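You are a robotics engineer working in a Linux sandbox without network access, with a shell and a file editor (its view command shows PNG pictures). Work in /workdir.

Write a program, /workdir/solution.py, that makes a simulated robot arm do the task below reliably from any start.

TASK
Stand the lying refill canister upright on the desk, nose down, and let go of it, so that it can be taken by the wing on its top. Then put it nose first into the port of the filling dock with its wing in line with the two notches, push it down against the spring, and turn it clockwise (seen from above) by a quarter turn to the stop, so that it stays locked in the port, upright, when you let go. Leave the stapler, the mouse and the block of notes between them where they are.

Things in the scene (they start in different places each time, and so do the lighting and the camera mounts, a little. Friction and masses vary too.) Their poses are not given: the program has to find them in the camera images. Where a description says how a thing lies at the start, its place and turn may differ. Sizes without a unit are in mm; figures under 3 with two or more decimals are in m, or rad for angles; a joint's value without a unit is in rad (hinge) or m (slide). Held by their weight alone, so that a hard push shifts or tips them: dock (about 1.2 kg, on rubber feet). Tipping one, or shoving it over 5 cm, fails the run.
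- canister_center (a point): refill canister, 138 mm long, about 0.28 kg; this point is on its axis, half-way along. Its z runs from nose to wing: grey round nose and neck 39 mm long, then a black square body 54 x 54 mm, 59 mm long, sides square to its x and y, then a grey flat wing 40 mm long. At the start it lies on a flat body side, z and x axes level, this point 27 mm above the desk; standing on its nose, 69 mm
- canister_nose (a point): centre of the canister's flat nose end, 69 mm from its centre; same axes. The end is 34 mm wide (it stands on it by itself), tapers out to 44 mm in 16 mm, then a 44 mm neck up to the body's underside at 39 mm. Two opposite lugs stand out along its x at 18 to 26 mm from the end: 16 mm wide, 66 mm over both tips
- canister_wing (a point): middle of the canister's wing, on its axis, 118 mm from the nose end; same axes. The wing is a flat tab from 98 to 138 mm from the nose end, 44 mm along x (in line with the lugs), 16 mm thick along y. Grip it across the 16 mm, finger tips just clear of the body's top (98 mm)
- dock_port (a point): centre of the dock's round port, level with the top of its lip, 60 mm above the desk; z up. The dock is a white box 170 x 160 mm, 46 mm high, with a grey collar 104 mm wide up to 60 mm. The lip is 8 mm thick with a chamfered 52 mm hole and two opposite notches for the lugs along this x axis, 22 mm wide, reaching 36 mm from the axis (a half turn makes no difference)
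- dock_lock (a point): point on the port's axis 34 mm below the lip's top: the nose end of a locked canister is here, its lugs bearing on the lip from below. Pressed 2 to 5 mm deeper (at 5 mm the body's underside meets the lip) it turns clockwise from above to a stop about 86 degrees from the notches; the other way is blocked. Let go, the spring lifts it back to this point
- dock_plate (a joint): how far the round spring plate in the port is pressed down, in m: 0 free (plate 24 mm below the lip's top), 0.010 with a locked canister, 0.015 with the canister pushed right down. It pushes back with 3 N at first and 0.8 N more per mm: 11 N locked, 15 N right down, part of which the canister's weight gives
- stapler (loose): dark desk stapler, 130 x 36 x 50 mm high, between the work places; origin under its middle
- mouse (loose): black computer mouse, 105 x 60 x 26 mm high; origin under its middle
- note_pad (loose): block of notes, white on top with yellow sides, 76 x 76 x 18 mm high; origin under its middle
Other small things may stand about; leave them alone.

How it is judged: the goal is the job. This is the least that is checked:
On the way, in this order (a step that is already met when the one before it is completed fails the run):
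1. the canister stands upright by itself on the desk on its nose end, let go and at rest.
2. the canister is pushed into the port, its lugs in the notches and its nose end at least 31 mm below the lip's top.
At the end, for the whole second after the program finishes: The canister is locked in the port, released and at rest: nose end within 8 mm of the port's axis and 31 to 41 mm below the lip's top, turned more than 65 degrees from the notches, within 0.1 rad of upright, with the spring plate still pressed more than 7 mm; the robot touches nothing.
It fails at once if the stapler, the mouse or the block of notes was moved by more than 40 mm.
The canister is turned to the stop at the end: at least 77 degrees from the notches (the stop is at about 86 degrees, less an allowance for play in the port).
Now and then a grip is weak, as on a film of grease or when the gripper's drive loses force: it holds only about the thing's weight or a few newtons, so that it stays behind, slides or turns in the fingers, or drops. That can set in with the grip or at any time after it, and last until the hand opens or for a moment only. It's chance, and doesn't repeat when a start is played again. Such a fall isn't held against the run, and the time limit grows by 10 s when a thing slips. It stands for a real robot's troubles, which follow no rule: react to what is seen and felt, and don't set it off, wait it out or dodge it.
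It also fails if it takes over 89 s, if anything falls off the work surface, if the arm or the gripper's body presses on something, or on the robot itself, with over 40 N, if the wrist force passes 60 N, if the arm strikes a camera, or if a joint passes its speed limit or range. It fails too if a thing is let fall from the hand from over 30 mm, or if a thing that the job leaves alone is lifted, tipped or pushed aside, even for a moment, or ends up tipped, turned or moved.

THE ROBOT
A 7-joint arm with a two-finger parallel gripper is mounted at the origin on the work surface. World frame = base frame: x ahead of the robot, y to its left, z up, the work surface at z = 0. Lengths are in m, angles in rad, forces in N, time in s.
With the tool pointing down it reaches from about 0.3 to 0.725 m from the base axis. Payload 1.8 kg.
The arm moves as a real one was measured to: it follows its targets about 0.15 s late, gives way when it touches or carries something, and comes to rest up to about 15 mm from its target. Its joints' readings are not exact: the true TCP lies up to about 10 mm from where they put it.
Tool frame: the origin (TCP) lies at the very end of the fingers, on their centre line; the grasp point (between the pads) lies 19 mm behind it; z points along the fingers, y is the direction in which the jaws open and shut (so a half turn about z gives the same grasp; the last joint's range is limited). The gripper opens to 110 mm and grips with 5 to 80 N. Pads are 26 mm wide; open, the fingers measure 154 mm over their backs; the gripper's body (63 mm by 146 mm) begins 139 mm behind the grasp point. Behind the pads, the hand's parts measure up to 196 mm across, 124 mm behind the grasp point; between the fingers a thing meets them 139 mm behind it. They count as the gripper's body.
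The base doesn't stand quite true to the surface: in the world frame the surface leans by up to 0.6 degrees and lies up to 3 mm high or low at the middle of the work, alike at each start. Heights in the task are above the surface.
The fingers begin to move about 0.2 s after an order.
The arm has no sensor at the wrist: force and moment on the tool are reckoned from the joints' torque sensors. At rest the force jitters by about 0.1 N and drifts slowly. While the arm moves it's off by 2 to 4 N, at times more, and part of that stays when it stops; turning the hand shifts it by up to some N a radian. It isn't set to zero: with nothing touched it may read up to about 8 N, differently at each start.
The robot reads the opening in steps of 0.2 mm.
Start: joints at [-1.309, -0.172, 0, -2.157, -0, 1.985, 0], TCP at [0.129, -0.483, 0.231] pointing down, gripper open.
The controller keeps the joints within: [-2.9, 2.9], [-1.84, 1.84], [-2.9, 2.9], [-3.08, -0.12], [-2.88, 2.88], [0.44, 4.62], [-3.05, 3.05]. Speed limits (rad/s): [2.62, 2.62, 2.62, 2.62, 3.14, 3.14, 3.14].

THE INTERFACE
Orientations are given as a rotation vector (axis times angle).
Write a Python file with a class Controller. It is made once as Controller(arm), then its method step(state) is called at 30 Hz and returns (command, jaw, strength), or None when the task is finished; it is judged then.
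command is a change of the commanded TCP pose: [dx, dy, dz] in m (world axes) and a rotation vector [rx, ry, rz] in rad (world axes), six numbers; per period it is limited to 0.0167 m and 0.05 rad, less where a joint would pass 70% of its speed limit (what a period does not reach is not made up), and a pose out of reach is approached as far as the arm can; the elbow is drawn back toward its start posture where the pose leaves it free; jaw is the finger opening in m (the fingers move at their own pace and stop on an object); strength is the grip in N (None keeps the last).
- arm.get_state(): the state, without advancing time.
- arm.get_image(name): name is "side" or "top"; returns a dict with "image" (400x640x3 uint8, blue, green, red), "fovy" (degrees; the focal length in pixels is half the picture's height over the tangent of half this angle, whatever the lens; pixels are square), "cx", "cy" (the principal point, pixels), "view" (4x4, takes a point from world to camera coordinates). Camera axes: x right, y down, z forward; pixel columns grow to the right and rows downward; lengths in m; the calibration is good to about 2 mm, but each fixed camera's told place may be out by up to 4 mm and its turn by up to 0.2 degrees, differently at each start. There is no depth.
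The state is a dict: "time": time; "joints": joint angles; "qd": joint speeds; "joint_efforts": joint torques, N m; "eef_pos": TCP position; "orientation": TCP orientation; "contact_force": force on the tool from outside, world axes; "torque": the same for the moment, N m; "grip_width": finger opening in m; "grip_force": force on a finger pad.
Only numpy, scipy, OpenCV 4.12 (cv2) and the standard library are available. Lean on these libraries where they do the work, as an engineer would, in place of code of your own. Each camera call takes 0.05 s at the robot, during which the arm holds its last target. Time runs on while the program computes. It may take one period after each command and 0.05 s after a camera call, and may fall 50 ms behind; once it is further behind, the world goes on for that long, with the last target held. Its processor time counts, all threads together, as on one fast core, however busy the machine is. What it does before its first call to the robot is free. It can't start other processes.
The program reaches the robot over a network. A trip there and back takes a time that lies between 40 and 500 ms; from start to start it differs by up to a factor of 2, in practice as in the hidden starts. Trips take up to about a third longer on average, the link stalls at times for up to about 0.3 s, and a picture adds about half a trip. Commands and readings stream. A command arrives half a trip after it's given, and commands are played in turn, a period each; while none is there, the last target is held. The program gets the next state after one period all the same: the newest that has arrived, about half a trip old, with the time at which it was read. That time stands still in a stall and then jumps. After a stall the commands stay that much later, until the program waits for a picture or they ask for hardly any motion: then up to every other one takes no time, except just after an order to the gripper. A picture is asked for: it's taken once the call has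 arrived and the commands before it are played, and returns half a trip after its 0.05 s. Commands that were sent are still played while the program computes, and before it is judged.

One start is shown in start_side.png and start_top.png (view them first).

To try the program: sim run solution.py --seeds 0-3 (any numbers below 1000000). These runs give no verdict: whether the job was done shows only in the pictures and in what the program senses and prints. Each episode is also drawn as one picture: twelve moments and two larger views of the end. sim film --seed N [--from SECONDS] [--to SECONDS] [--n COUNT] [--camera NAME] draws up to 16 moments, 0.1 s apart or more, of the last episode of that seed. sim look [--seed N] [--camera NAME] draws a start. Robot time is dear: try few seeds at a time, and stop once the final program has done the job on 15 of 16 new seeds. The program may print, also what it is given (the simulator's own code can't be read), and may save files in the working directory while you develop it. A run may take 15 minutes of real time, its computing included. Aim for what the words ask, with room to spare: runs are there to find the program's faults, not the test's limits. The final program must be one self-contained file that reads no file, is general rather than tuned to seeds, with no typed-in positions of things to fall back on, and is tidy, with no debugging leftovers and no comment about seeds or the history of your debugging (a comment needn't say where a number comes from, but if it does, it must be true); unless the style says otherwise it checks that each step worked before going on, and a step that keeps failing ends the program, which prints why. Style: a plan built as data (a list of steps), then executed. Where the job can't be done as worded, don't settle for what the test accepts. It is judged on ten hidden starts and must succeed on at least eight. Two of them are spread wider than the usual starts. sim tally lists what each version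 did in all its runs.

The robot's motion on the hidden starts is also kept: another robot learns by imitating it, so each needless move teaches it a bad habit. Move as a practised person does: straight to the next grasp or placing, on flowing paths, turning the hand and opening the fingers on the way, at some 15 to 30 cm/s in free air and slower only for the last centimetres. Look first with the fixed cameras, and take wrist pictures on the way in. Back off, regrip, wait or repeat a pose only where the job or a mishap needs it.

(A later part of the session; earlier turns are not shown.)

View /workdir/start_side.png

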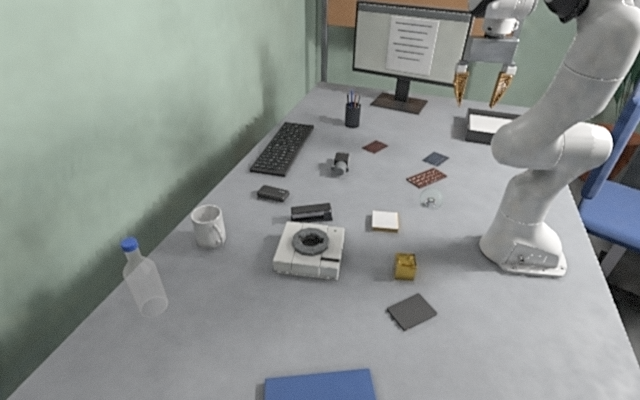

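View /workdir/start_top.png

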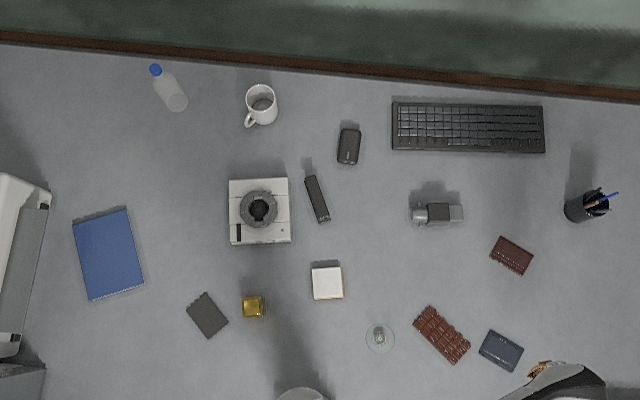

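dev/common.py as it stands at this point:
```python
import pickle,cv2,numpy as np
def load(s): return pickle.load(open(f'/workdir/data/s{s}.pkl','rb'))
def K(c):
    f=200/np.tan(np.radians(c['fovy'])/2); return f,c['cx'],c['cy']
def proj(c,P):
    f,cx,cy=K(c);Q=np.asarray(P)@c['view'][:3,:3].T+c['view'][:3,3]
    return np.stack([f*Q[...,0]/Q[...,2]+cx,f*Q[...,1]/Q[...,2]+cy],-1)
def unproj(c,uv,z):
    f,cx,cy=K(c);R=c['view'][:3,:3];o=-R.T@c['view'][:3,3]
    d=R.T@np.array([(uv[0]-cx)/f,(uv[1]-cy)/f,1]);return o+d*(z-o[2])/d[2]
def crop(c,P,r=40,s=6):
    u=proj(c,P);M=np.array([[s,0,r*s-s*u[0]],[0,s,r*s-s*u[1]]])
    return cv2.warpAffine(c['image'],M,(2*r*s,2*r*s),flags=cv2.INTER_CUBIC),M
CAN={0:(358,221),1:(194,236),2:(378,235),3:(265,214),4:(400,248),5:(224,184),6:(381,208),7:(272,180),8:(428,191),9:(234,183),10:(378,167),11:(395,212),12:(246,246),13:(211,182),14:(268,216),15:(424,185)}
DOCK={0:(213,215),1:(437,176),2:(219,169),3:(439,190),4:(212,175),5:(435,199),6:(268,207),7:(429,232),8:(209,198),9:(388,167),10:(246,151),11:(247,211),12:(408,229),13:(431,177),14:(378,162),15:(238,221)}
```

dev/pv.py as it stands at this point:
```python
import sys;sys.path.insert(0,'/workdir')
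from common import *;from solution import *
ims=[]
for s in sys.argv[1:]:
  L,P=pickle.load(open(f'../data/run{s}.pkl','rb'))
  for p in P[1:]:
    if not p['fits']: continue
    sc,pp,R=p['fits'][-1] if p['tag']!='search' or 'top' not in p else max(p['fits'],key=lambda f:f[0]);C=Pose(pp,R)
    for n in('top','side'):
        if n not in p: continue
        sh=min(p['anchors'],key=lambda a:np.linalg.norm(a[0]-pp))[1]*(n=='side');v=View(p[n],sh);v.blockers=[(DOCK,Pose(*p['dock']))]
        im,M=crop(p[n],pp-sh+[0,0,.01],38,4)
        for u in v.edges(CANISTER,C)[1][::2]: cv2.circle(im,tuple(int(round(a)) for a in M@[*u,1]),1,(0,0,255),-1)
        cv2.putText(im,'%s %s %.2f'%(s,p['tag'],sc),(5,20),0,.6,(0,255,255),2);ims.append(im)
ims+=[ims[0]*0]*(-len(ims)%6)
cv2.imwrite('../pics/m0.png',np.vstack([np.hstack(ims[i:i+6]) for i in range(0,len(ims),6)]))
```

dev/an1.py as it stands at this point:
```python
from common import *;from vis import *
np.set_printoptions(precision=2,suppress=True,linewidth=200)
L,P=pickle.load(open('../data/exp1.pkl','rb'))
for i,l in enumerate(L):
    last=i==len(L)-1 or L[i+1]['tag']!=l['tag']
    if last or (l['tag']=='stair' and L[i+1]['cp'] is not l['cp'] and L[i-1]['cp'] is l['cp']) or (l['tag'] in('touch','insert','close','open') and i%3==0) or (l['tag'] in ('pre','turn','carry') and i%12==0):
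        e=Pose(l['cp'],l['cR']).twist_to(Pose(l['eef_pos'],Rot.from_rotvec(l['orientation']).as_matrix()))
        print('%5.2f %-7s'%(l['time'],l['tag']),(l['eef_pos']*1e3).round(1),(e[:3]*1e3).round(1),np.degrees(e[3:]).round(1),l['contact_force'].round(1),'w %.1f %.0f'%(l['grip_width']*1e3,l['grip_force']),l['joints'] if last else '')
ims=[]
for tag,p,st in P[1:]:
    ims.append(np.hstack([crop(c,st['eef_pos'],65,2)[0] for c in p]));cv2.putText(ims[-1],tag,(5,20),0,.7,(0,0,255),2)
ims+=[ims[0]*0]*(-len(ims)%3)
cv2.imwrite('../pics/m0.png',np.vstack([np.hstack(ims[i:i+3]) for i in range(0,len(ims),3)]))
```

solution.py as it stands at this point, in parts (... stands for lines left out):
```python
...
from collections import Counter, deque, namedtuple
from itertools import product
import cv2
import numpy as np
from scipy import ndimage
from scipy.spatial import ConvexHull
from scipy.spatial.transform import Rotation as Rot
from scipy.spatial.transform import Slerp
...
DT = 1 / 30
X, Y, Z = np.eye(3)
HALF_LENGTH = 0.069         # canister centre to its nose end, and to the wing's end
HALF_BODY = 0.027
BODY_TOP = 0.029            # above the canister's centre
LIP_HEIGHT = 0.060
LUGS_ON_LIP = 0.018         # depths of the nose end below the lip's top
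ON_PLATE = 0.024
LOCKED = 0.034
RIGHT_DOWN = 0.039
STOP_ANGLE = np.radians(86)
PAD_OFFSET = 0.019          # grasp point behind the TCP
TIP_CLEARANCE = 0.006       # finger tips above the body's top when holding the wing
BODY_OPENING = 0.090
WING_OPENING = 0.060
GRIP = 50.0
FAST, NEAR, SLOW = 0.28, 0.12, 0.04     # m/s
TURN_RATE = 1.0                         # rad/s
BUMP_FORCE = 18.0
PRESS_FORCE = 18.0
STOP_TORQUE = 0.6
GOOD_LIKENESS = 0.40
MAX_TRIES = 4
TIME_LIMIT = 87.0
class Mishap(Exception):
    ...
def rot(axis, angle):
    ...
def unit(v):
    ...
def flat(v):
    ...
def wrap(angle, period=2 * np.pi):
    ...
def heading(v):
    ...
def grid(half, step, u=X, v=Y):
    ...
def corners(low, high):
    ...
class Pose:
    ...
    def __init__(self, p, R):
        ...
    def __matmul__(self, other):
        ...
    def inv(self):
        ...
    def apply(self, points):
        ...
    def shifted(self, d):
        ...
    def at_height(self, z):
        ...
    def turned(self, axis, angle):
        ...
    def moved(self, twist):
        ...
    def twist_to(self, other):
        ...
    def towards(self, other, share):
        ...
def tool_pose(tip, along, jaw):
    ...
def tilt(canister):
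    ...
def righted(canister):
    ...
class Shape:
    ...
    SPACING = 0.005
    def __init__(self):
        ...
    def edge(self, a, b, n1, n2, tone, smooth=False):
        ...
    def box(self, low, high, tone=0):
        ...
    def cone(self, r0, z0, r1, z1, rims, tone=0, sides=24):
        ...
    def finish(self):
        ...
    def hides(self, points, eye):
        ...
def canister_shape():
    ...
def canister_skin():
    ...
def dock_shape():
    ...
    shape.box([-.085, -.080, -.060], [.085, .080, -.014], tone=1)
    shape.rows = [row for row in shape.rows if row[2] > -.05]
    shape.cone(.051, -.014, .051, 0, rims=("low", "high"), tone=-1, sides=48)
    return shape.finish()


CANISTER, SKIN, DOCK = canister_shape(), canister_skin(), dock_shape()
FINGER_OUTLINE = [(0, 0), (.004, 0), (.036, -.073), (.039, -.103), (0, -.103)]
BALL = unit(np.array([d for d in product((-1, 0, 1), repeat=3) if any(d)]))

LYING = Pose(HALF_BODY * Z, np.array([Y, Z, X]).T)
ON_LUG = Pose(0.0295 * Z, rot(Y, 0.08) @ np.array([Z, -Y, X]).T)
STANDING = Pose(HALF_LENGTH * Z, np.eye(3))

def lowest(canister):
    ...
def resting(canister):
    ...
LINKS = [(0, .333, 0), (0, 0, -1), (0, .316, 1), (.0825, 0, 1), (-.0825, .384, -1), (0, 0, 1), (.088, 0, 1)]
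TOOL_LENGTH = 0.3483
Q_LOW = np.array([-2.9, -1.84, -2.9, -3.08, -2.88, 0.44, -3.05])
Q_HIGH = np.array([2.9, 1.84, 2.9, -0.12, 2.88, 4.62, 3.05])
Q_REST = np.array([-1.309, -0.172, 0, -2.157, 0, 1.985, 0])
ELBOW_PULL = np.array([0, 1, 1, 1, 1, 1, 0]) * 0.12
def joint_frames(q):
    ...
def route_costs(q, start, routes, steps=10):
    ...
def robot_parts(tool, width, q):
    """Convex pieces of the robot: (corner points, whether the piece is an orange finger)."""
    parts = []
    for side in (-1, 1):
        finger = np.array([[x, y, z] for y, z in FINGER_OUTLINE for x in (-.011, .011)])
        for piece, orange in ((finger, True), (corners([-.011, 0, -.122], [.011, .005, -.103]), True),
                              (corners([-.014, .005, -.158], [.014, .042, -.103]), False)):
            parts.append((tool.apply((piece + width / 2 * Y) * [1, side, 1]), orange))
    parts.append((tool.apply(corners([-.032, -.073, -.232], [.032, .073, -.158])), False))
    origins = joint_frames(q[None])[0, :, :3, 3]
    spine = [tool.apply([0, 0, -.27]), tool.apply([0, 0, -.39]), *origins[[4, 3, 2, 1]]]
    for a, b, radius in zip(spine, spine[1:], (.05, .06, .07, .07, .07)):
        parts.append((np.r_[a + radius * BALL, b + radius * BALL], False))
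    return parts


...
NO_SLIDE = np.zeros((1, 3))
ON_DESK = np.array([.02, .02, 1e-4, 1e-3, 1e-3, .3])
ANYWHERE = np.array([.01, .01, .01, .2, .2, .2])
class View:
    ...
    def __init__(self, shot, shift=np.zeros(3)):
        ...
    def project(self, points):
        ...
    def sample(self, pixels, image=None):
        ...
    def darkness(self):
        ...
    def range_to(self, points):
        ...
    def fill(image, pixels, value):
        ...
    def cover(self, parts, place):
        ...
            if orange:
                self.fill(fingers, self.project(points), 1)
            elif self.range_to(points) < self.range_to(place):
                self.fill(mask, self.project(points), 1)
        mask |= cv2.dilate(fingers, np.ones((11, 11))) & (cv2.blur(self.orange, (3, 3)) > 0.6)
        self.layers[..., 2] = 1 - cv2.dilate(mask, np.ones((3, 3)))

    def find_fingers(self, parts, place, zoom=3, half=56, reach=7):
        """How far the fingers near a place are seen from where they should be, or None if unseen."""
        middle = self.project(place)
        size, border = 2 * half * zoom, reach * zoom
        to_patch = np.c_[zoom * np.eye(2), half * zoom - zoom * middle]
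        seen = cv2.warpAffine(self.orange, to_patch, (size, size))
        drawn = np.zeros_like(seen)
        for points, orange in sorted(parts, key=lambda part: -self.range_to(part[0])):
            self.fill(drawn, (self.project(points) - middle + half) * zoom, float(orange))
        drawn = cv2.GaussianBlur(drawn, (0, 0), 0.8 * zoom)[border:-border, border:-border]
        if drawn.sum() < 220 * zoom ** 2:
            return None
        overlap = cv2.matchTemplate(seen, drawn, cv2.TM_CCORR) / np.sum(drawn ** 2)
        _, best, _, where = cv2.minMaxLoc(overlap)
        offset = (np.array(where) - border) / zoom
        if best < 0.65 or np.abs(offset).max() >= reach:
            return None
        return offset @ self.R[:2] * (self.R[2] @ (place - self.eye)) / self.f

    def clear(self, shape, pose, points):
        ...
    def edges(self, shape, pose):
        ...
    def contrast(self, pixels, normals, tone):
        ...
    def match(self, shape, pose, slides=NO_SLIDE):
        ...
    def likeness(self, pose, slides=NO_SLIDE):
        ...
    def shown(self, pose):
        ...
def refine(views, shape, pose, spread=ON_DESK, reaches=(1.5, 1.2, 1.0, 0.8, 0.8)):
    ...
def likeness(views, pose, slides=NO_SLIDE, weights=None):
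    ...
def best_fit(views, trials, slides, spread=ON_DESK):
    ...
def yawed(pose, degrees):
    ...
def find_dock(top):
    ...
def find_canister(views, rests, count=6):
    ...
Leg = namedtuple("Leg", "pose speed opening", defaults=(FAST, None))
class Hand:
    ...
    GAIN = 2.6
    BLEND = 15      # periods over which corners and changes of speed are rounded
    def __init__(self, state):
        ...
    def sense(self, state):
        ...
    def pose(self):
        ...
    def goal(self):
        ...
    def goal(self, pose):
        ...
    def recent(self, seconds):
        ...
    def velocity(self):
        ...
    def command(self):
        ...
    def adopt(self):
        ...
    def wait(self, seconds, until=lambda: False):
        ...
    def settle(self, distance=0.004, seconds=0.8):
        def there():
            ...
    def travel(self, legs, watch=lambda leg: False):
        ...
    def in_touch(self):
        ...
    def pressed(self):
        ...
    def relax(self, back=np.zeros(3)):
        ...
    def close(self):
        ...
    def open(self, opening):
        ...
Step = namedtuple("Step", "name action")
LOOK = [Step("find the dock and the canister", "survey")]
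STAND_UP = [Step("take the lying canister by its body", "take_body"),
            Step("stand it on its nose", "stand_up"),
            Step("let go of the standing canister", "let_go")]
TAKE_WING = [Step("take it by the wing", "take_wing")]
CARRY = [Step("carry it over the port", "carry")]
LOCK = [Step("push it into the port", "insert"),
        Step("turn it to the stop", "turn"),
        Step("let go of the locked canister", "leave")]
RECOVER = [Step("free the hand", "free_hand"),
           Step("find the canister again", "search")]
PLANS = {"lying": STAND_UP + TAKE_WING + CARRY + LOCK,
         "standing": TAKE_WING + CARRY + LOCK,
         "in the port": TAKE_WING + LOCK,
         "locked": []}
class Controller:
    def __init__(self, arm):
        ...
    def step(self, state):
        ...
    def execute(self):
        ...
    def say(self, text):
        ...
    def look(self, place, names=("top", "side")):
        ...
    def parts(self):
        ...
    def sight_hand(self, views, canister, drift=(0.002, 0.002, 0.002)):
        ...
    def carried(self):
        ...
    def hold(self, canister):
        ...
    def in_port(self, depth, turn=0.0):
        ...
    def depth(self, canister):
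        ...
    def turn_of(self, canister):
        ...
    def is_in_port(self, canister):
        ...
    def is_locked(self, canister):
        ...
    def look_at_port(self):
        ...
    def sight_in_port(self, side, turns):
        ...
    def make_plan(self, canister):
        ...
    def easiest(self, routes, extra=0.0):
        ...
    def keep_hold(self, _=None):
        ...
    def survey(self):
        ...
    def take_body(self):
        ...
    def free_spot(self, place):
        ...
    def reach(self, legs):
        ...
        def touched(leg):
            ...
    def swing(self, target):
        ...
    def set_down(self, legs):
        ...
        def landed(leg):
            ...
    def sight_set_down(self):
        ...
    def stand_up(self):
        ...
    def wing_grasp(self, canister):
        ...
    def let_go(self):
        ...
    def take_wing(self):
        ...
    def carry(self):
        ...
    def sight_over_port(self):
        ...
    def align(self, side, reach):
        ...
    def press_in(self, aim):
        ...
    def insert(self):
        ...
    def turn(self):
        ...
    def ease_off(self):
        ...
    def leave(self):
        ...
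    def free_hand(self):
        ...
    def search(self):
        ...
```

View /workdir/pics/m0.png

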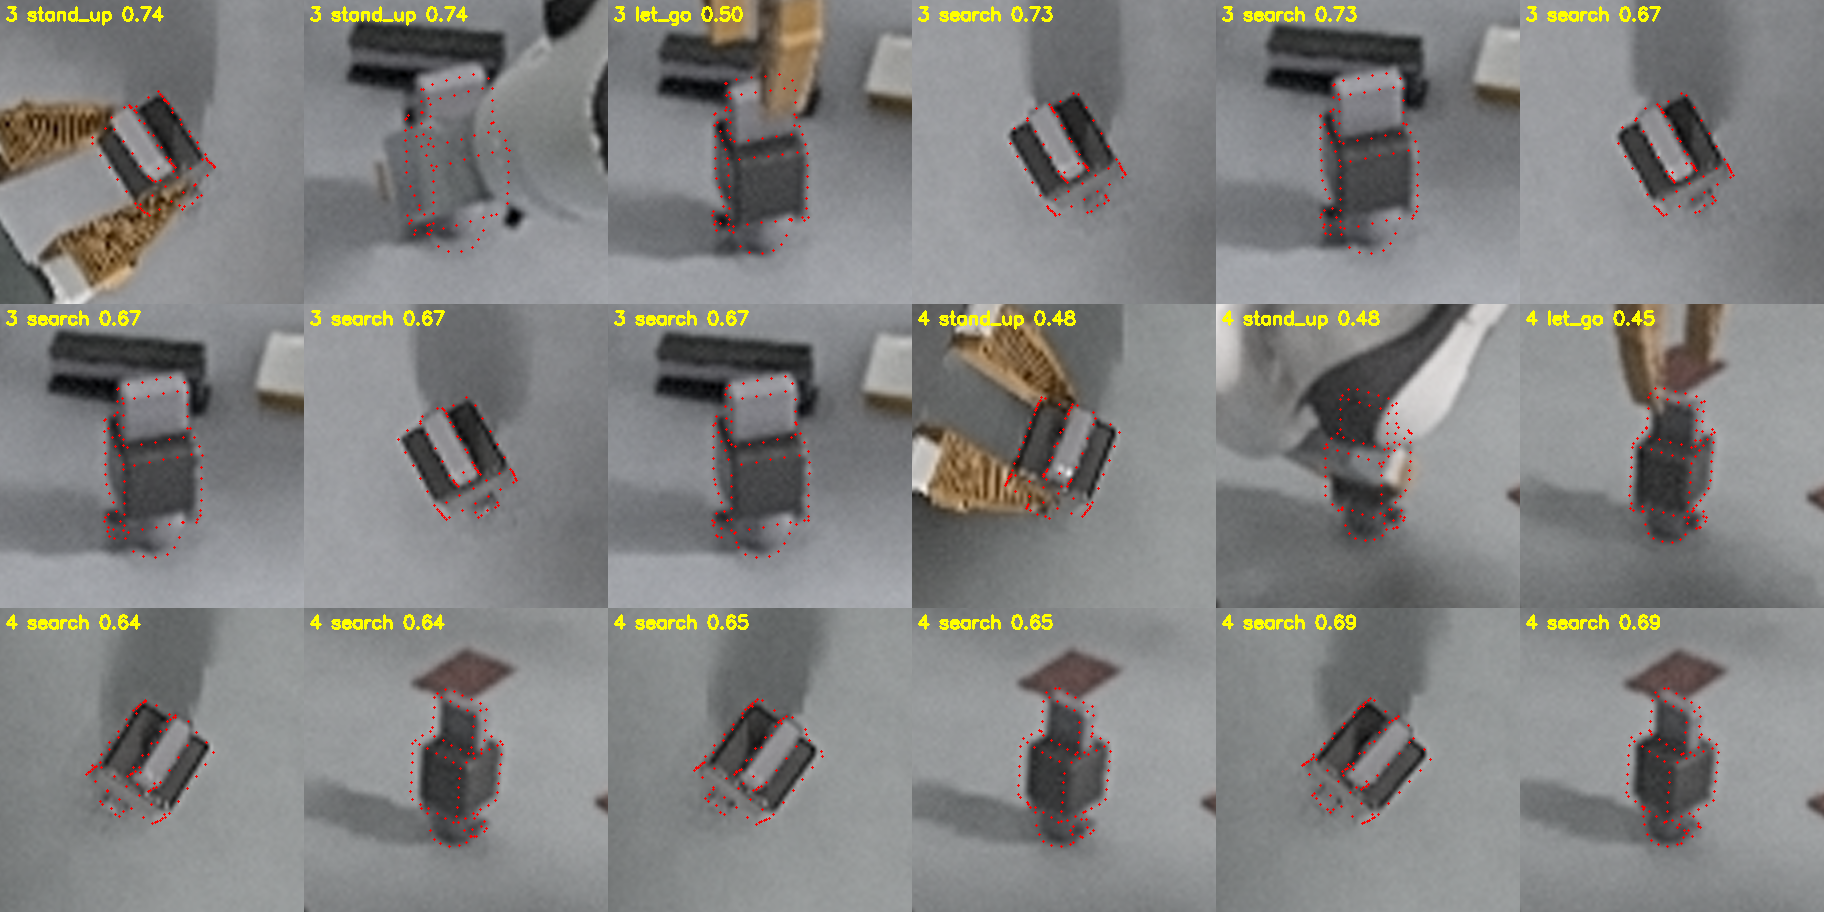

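```bash
cd /workdir/dev; cat > fv.py <<'E'
import sys;sys.path.insert(0,'/workdir')
from common import *;from solution import *
np.set_printoptions(precision=1,suppress=True)
ims=[]
for s in sys.argv[1:]:
  L,P=pickle.load(open(f'../data/run{s}.pkl','rb'))
  for p in P[1:]:
    if not p['fits'] or p['tag'] in('search','leave'): continue
    sc,pp,R=p['fits'][-1];C=Pose(pp,R);st=p['st'];T=Pose(st['eef_pos'],rot(st['orientation'],1))
    for n in('top','side'):
        if n not in p: continue
        sh=min(p['anchors'],key=lambda a:np.linalg.norm(a[0]-pp))[1]*(n=='side');v=View(p[n],sh)
        parts=robot_parts(T,st['grip_width'],st['joints']);pl=T.apply([0,0,-.06])
        m=v.find_fingers(parts+[(C.apply(h),False) for h in CANISTER.hulls[:2]],pl);print(s,p['tag'],n,None if m is None else m*1e3,sh*1e3,st['qd'].round(2).max())
        im,M=crop(p[n],pl-sh,45,4)
        for pts,o in parts:
            cv2.polylines(im,[cv2.convexHull(np.rint((v.project(pts+(0 if m is None else m))@M[:,:2].T+M[:,2])).astype('i'))],True,(0,0,255) if o else (255,0,0))
        cv2.putText(im,'%s %s'%(s,p['tag']),(5,20),0,.6,(0,255,255),2);ims.append(im)
ims+=[ims[0]*0]*(-len(ims)%5)
cv2.imwrite('../pics/m0.png',np.vstack([np.hstack(ims[i:i+5]) for i in range(0,len(ims),5)]))
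E
python3 fv.py 3 4
```

View /workdir/pics/m0.png

```text
3 stand_up top [-15.4   5.7  -2.7] [ 0. -0.  0.] 0.02
3 stand_up side None [ 1.7 -8.1  0. ] 0.02
3 let_go side [-5.1 -6.5  7. ] [ 1.7 -8.1  0. ] 0.07
4 stand_up top [-6.2 13.3 -1.1] [-0. -0.  0.] 0.02
4 stand_up side None [ -7.1 -14.2   0. ] 0.02
4 let_go side [-8.6 -5.5  4.3] [ -7.1 -14.2   0. ] 0.08
```

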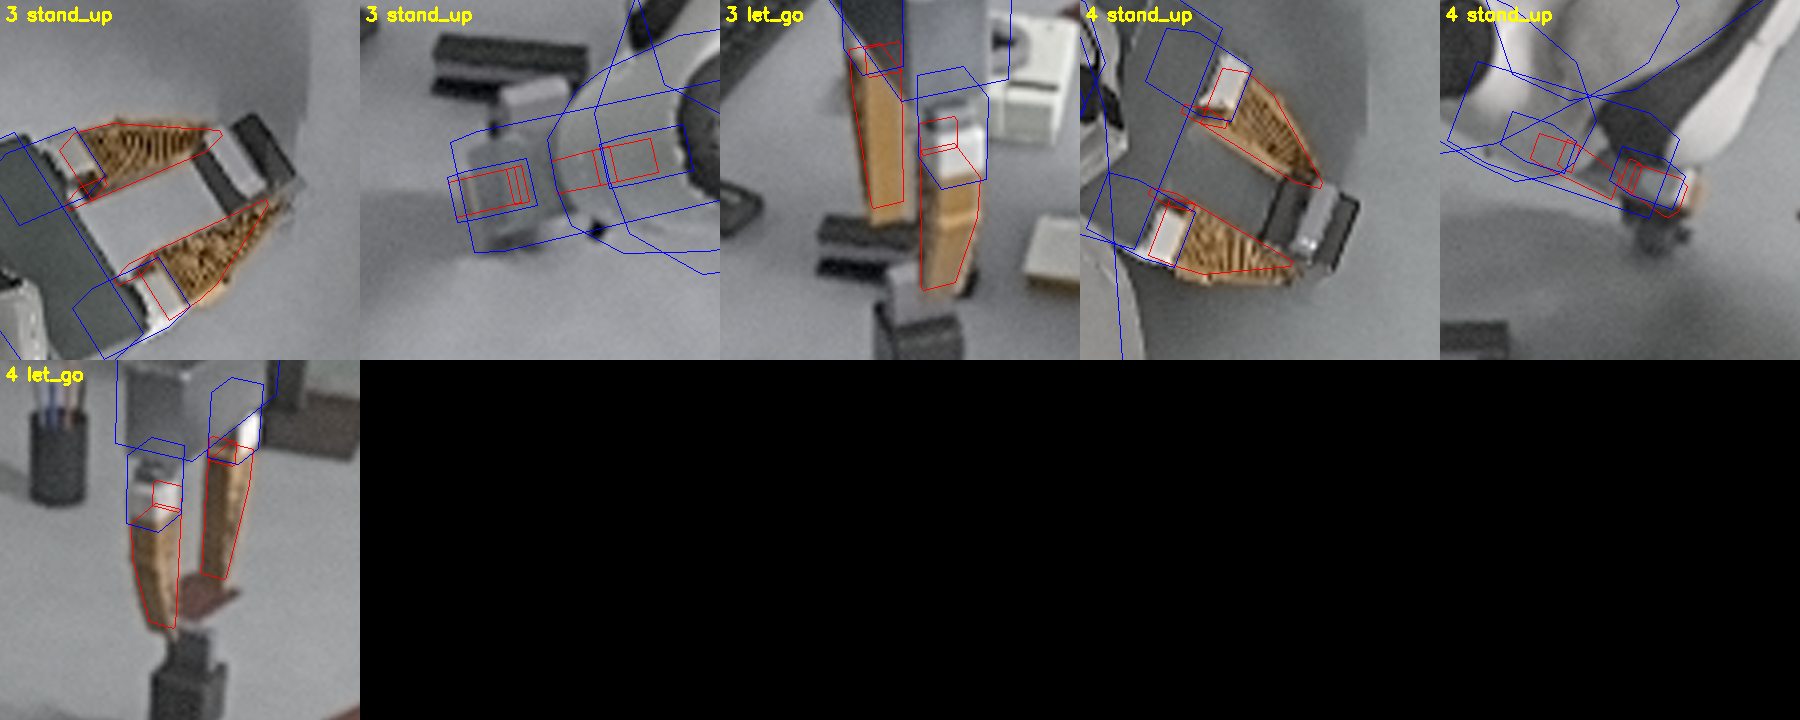

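```bash
cd /workdir/dev; cat > an4.py <<'E'
import sys;sys.path.insert(0,'/workdir')
from common import *;from solution import *;import solution as S
from scipy.optimize import minimize
np.set_printoptions(precision=1,suppress=True,linewidth=200)
items=[]
def add(c,st,C,name):
    T=Pose(st['eef_pos'],rot(st['orientation'],1));v=View(c);pl=T.apply([0,0,-.06]);mid=v.project(pl)
    seen=cv2.warpAffine(v.orange,np.c_[3*np.eye(2),50*3-3*mid],(300,300))
    items.append((v,T,st['grip_width'],mid,seen,robot_parts(T,st['grip_width'],st['joints'])[6:],name))
L,P=pickle.load(open('../data/exp1.pkl','rb'))
for k,j in ((1,0),(1,1),(2,0),(6,0),(7,1),(9,1),(11,1),(0,1)): add(P[k][1][j],P[k][2],None,P[k][0])
for s in(3,4):
    for p in pickle.load(open(f'../data/run{s}.pkl','rb'))[1]:
        if p['tag']=='let_go': add(p['side'],p['st'],None,'lg')
        if p['tag']=='stand_up': add(p['top'],p['st'],None,'su')
def render(it,p):
    v,T,w,mid,seen,rest,_=it;t0,yb,zb,y1,z1,wx,wt,zs,by,bx=p/1e3;parts=[]
    for side in(-1,1):
        f=np.array([[s*x,y,z] for x,y,z in [(wt,0,0),(wt,t0,0),(wx,yb,zb),(wx,y1,z1),(wx,0,z1),(wx,0,zb)] for s in(-1,1)])
        for pc,o in ((f,1),(corners([-wx,0,zs],[wx,by,z1]),1),(corners([-bx,by,-.158],[bx,y1,z1]),0)):
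            parts.append((T.apply((pc+w/2*Y)*[1,side,1]),o))
    d=np.zeros_like(seen)
    for pts,o in sorted(parts+rest,key=lambda q:-v.range_to(q[0])): v.fill(d,(v.project(pts)-mid+50)*3,float(o))
    return cv2.GaussianBlur(d,(0,0),2.4)
def mt(it,p): return cv2.minMaxLoc(cv2.matchTemplate(it[4],render(it,p)[21:-21,21:-21].copy(),cv2.TM_CCOEFF_NORMED))
cost=lambda p:-np.mean([mt(it,p)[1] for it in items])
x=np.array([4,36,-73,39,-105,11,11,-122,5,12.])
for k in range(2):
    r=minimize(cost,x,method='Nelder-Mead',options=dict(maxfev=500,initial_simplex=x+np.r_[np.zeros((1,10)),np.eye(10)*3]));x=r.x;print(x,r.fun)
ims=[]
for it in items:
    m=render(it,x);_,b,_,l=mt(it,x);l=np.array(l)-21;v=it[0];print(it[6],'%.2f'%b,l/3@v.R[:2]*(v.R[2]@(it[1].p-v.eye))/v.f*1e3)
    ims.append((np.dstack([it[4],it[4],np.roll(m,l,(1,0))])*255).astype('u1'))
cv2.imwrite('../pics/m0.png',np.vstack([np.hstack(ims[:6]),np.hstack(ims[6:])]))
E
python3 an4.py
```

View /workdir/pics/m0.png

```text
[   4.2   38.2  -74.1   38.8 -117.1   10.9   11.2 -118.    12.7   13.5] -0.9429818242788315
[   4.4   38.3  -73.5   38.9 -117.2   11.    10.8 -116.6   12.9   14.7] -0.9434468348821005
pre 0.98 [-0.9  0.8 -0.1]
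pre 0.96 [-1.4 -1.5  1.5]
down 0.97 [-0.9  0.9 -0.2]
back 0.98 [-5.6 -2.6 -1. ]
over 0.90 [-6.9 -1.  -1.4]
close2 0.91 [-7.2 -1.  -1.5]
hover 0.90 [-0.6  2.  -3. ]
 0.97 [ 0.4 -1.3  2. ]
su 0.96 [-13.1  -2.1  -2.4]
lg 0.92 [-6.6  0.7 -3.6]
su 0.96 [-11.    7.1  -2.2]
lg 0.92 [-1.   3.9 -5.4]
```

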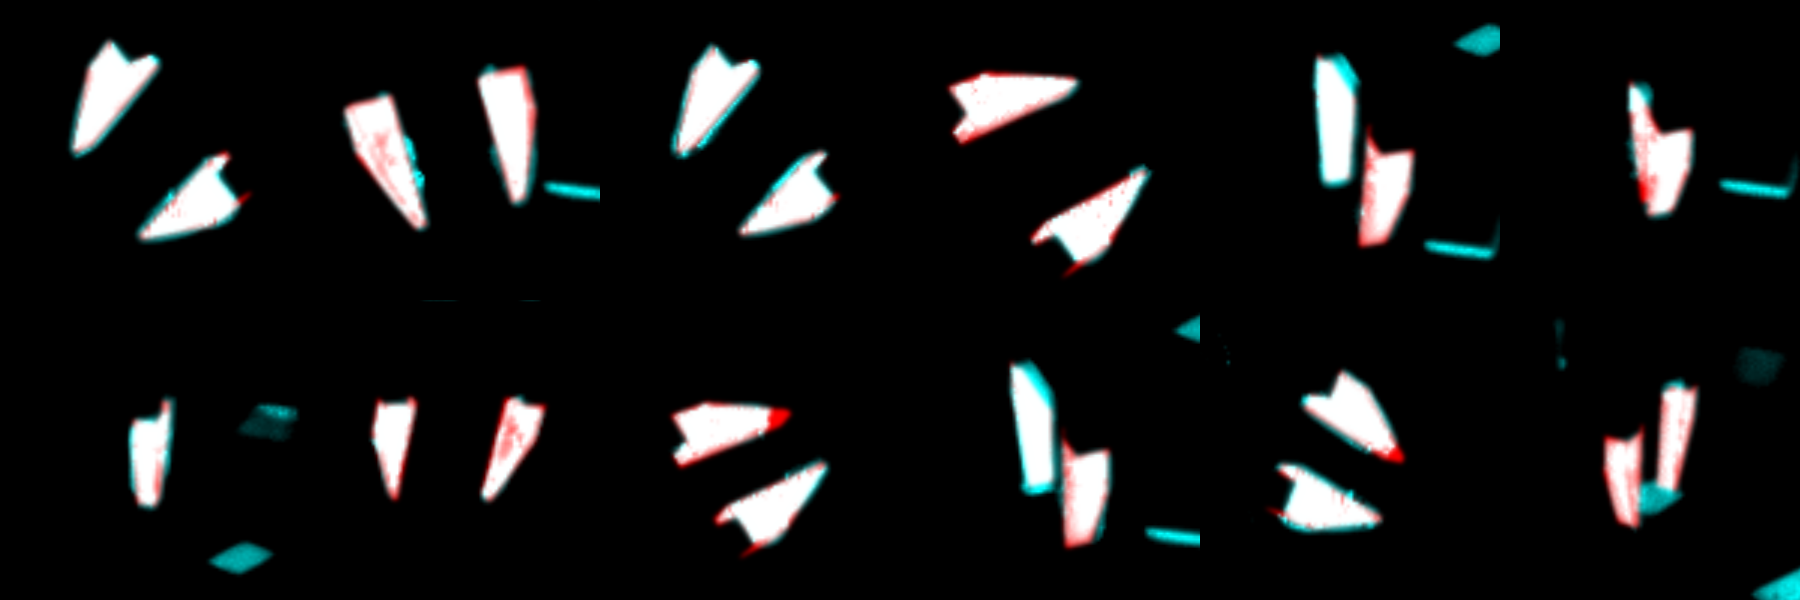

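```bash
cd /workdir; python3 - <<'E'
t=open('solution.py').read()
t=t.replace("FINGER_OUTLINE = [(0, 0), (.004, 0), (.036, -.073), (.039, -.103), (0, -.103)]","FINGER = np.array([[x, y, z] for x in (-.011, .011)\n                   for y, z in ((0, 0), (.004, 0), (.038, -.074), (.039, -.117), (0, -.117))])\nFINGER_MOUNT = corners([-.014, .013, -.158], [.014, .040, -.117])")
t=t.replace('''    for side in (-1, 1):
        finger = np.array([[x, y, z] for y, z in FINGER_OUTLINE for x in (-.011, .011)])
        for piece, orange in ((finger, True), (corners([-.011, 0, -.122], [.011, .005, -.103]), True),
                              (corners([-.014, .005, -.158], [.014, .042, -.103]), False)):
            parts.append((tool.apply((piece + width / 2 * Y) * [1, side, 1]), orange))
''','''    for side, piece in product((-1, 1), (FINGER, FINGER_MOUNT)):
        parts.append((tool.apply((piece + width / 2 * Y) * [1, side, 1]), piece is FINGER))
''')
t=t.replace('''        overlap = cv2.matchTemplate(seen, drawn, cv2.TM_CCORR) / np.sum(drawn ** 2)
        _, best, _, where = cv2.minMaxLoc(overlap)
''','''        _, best, _, where = cv2.minMaxLoc(cv2.matchTemplate(seen, drawn, cv2.TM_CCOEFF_NORMED))
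''').replace("half=56, reach=7","half=50, reach=9").replace("best < 0.65","best < 0.7")
open('solution.py','w').write(t)
E
cd dev; python3 - <<'E'
import sys;sys.path.insert(0,'/workdir')
from common import *;from solution import *
np.set_printoptions(precision=1,suppress=True,linewidth=200)
L,P=pickle.load(open('../data/exp1.pkl','rb'))
for tag,p,st in P:
    T=Pose(st['eef_pos'],rot(st['orientation'],1));o=[]
    for c in p:
        m=View(c).find_fingers(robot_parts(T,st['grip_width'],st['joints']),T.apply([0,0,-.06]));o.append(None if m is None else m*1e3)
    print(tag,o,np.round(st['joints'],2).tolist())
for s in(3,4):
  for p in pickle.load(open(f'../data/run{s}.pkl','rb'))[1]:
    st=p['st'];T=Pose(st['eef_pos'],rot(st['orientation'],1));o=[]
    for n in('top','side'):
        m=View(p[n]).find_fingers(robot_parts(T,st['grip_width'],st['joints']),T.apply([0,0,-.06])) if n in p else None;o.append(None if m is None else m*1e3)
    print(s,p['tag'],o,np.round(st['joints'],2).tolist())
E
```

```text
 [array([6. , 3.6, 1.1]), array([ 0.4, -1.3,  2. ])] [-1.31, -0.17, 0.0, -2.16, 0.0, 1.99, -0.0]
pre [array([-0.8,  0.8, -0.1]), array([-1.4, -1.5,  1.5])] [-0.3, 0.46, 0.36, -1.82, 0.45, 1.76, 0.74]
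down [array([-0.9,  0.9, -0.1]), array([-2.5, -1.3,  0.8])] [-0.17, 0.6, 0.21, -1.81, 0.49, 1.83, 0.66]
close [array([-0. ,  0.9,  0. ]), array([-1.6, -1. ,  0.8])] [-0.17, 0.6, 0.21, -1.81, 0.49, 1.83, 0.66]
turn [array([-6.6, -2.7, -1.2]), None] [0.61, 0.17, 0.15, -2.34, -0.97, 2.14, 2.34]
touch [array([-5.9, -2.7, -1.1]), None] [0.82, 0.25, -0.05, -2.33, -1.0, 2.15, 2.41]
back [array([-5.4, -3.3, -1. ]), None] [0.88, 0.01, -0.07, -2.3, -0.88, 2.01, 2.23]
over [None, array([-6.7, -1. , -1.4])] [0.78, -0.13, -0.4, -2.27, -0.1, 2.22, -0.18]
down2 [None, array([-6.4, -2.9,  1.4])] [0.61, -0.01, -0.24, -2.32, -0.05, 2.32, -0.21]
close2 [None, array([-7. , -1. , -1.4])] [0.52, -0.01, -0.16, -2.32, -0.05, 2.33, -0.21]
carry [None, array([-0.2,  0.6, -1. ])] [-0.21, 0.21, -0.27, -1.8, 0.05, 2.05, -0.51]
hover [None, array([-0.6,  1.9, -2.9])] [-0.3, 0.24, -0.18, -1.8, 0.05, 2.05, -0.51]
insert [None, array([-1.5,  1. , -2. ])] [-0.4, 0.24, -0.07, -1.82, 0.03, 2.1, -0.51]
3 survey [array([6. , 3.6, 1.1]), array([ 0.4, -1.3,  2. ])] [-1.31, -0.17, -0.0, -2.16, 0.0, 1.99, 0.0]
3 stand_up [array([-11.8,  -2.8,  -2.2]), None] [0.65, 0.3, 0.13, -2.23, -1.02, 2.06, 2.45]
3 let_go [None, array([-6.3,  0.2, -2.8])] [0.63, 0.0, -0.29, -2.17, -0.02, 2.16, -0.3]
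3 search [None, array([-1.8, -1.8,  1.8])] [-0.24, -0.28, -0.29, -2.29, -0.12, 2.01, 0.12]
3 search [None, array([-1.8, -1.8,  1.8])] [-0.3, -0.28, -0.23, -2.29, -0.09, 2.01, 0.1]
3 search [None, array([-1.8, -1.8,  1.8])] [-0.31, -0.27, -0.22, -2.29, -0.09, 2.01, 0.1]
4 survey [array([2.6, 9.2, 0.7]), array([ 4.9,  4.9, -4.7])] [-1.31, -0.17, -0.0, -2.16, 0.0, 1.99, -0.0]
4 stand_up [array([-10.7,   6.9,  -2.1]), None] [-0.13, 0.31, 0.16, -2.23, -0.92, 1.97, 2.54]
4 let_go [None, array([-0.9,  3.8, -5.2])] [-0.07, -0.13, -0.35, -2.31, -0.07, 2.17, -0.06]
4 search [None, array([ 4.8,  4.8, -4.6])] [-0.97, -0.26, -0.28, -2.27, -0.11, 2.01, 0.13]
4 search [None, array([ 4.8,  4.9, -4.7])] [-1.02, -0.25, -0.25, -2.27, -0.09, 2.0, 0.1]
4 search [None, array([ 4.8,  4.9, -4.7])] [-1.02, -0.25, -0.25, -2.26, -0.09, 2.0, 0.09]
```

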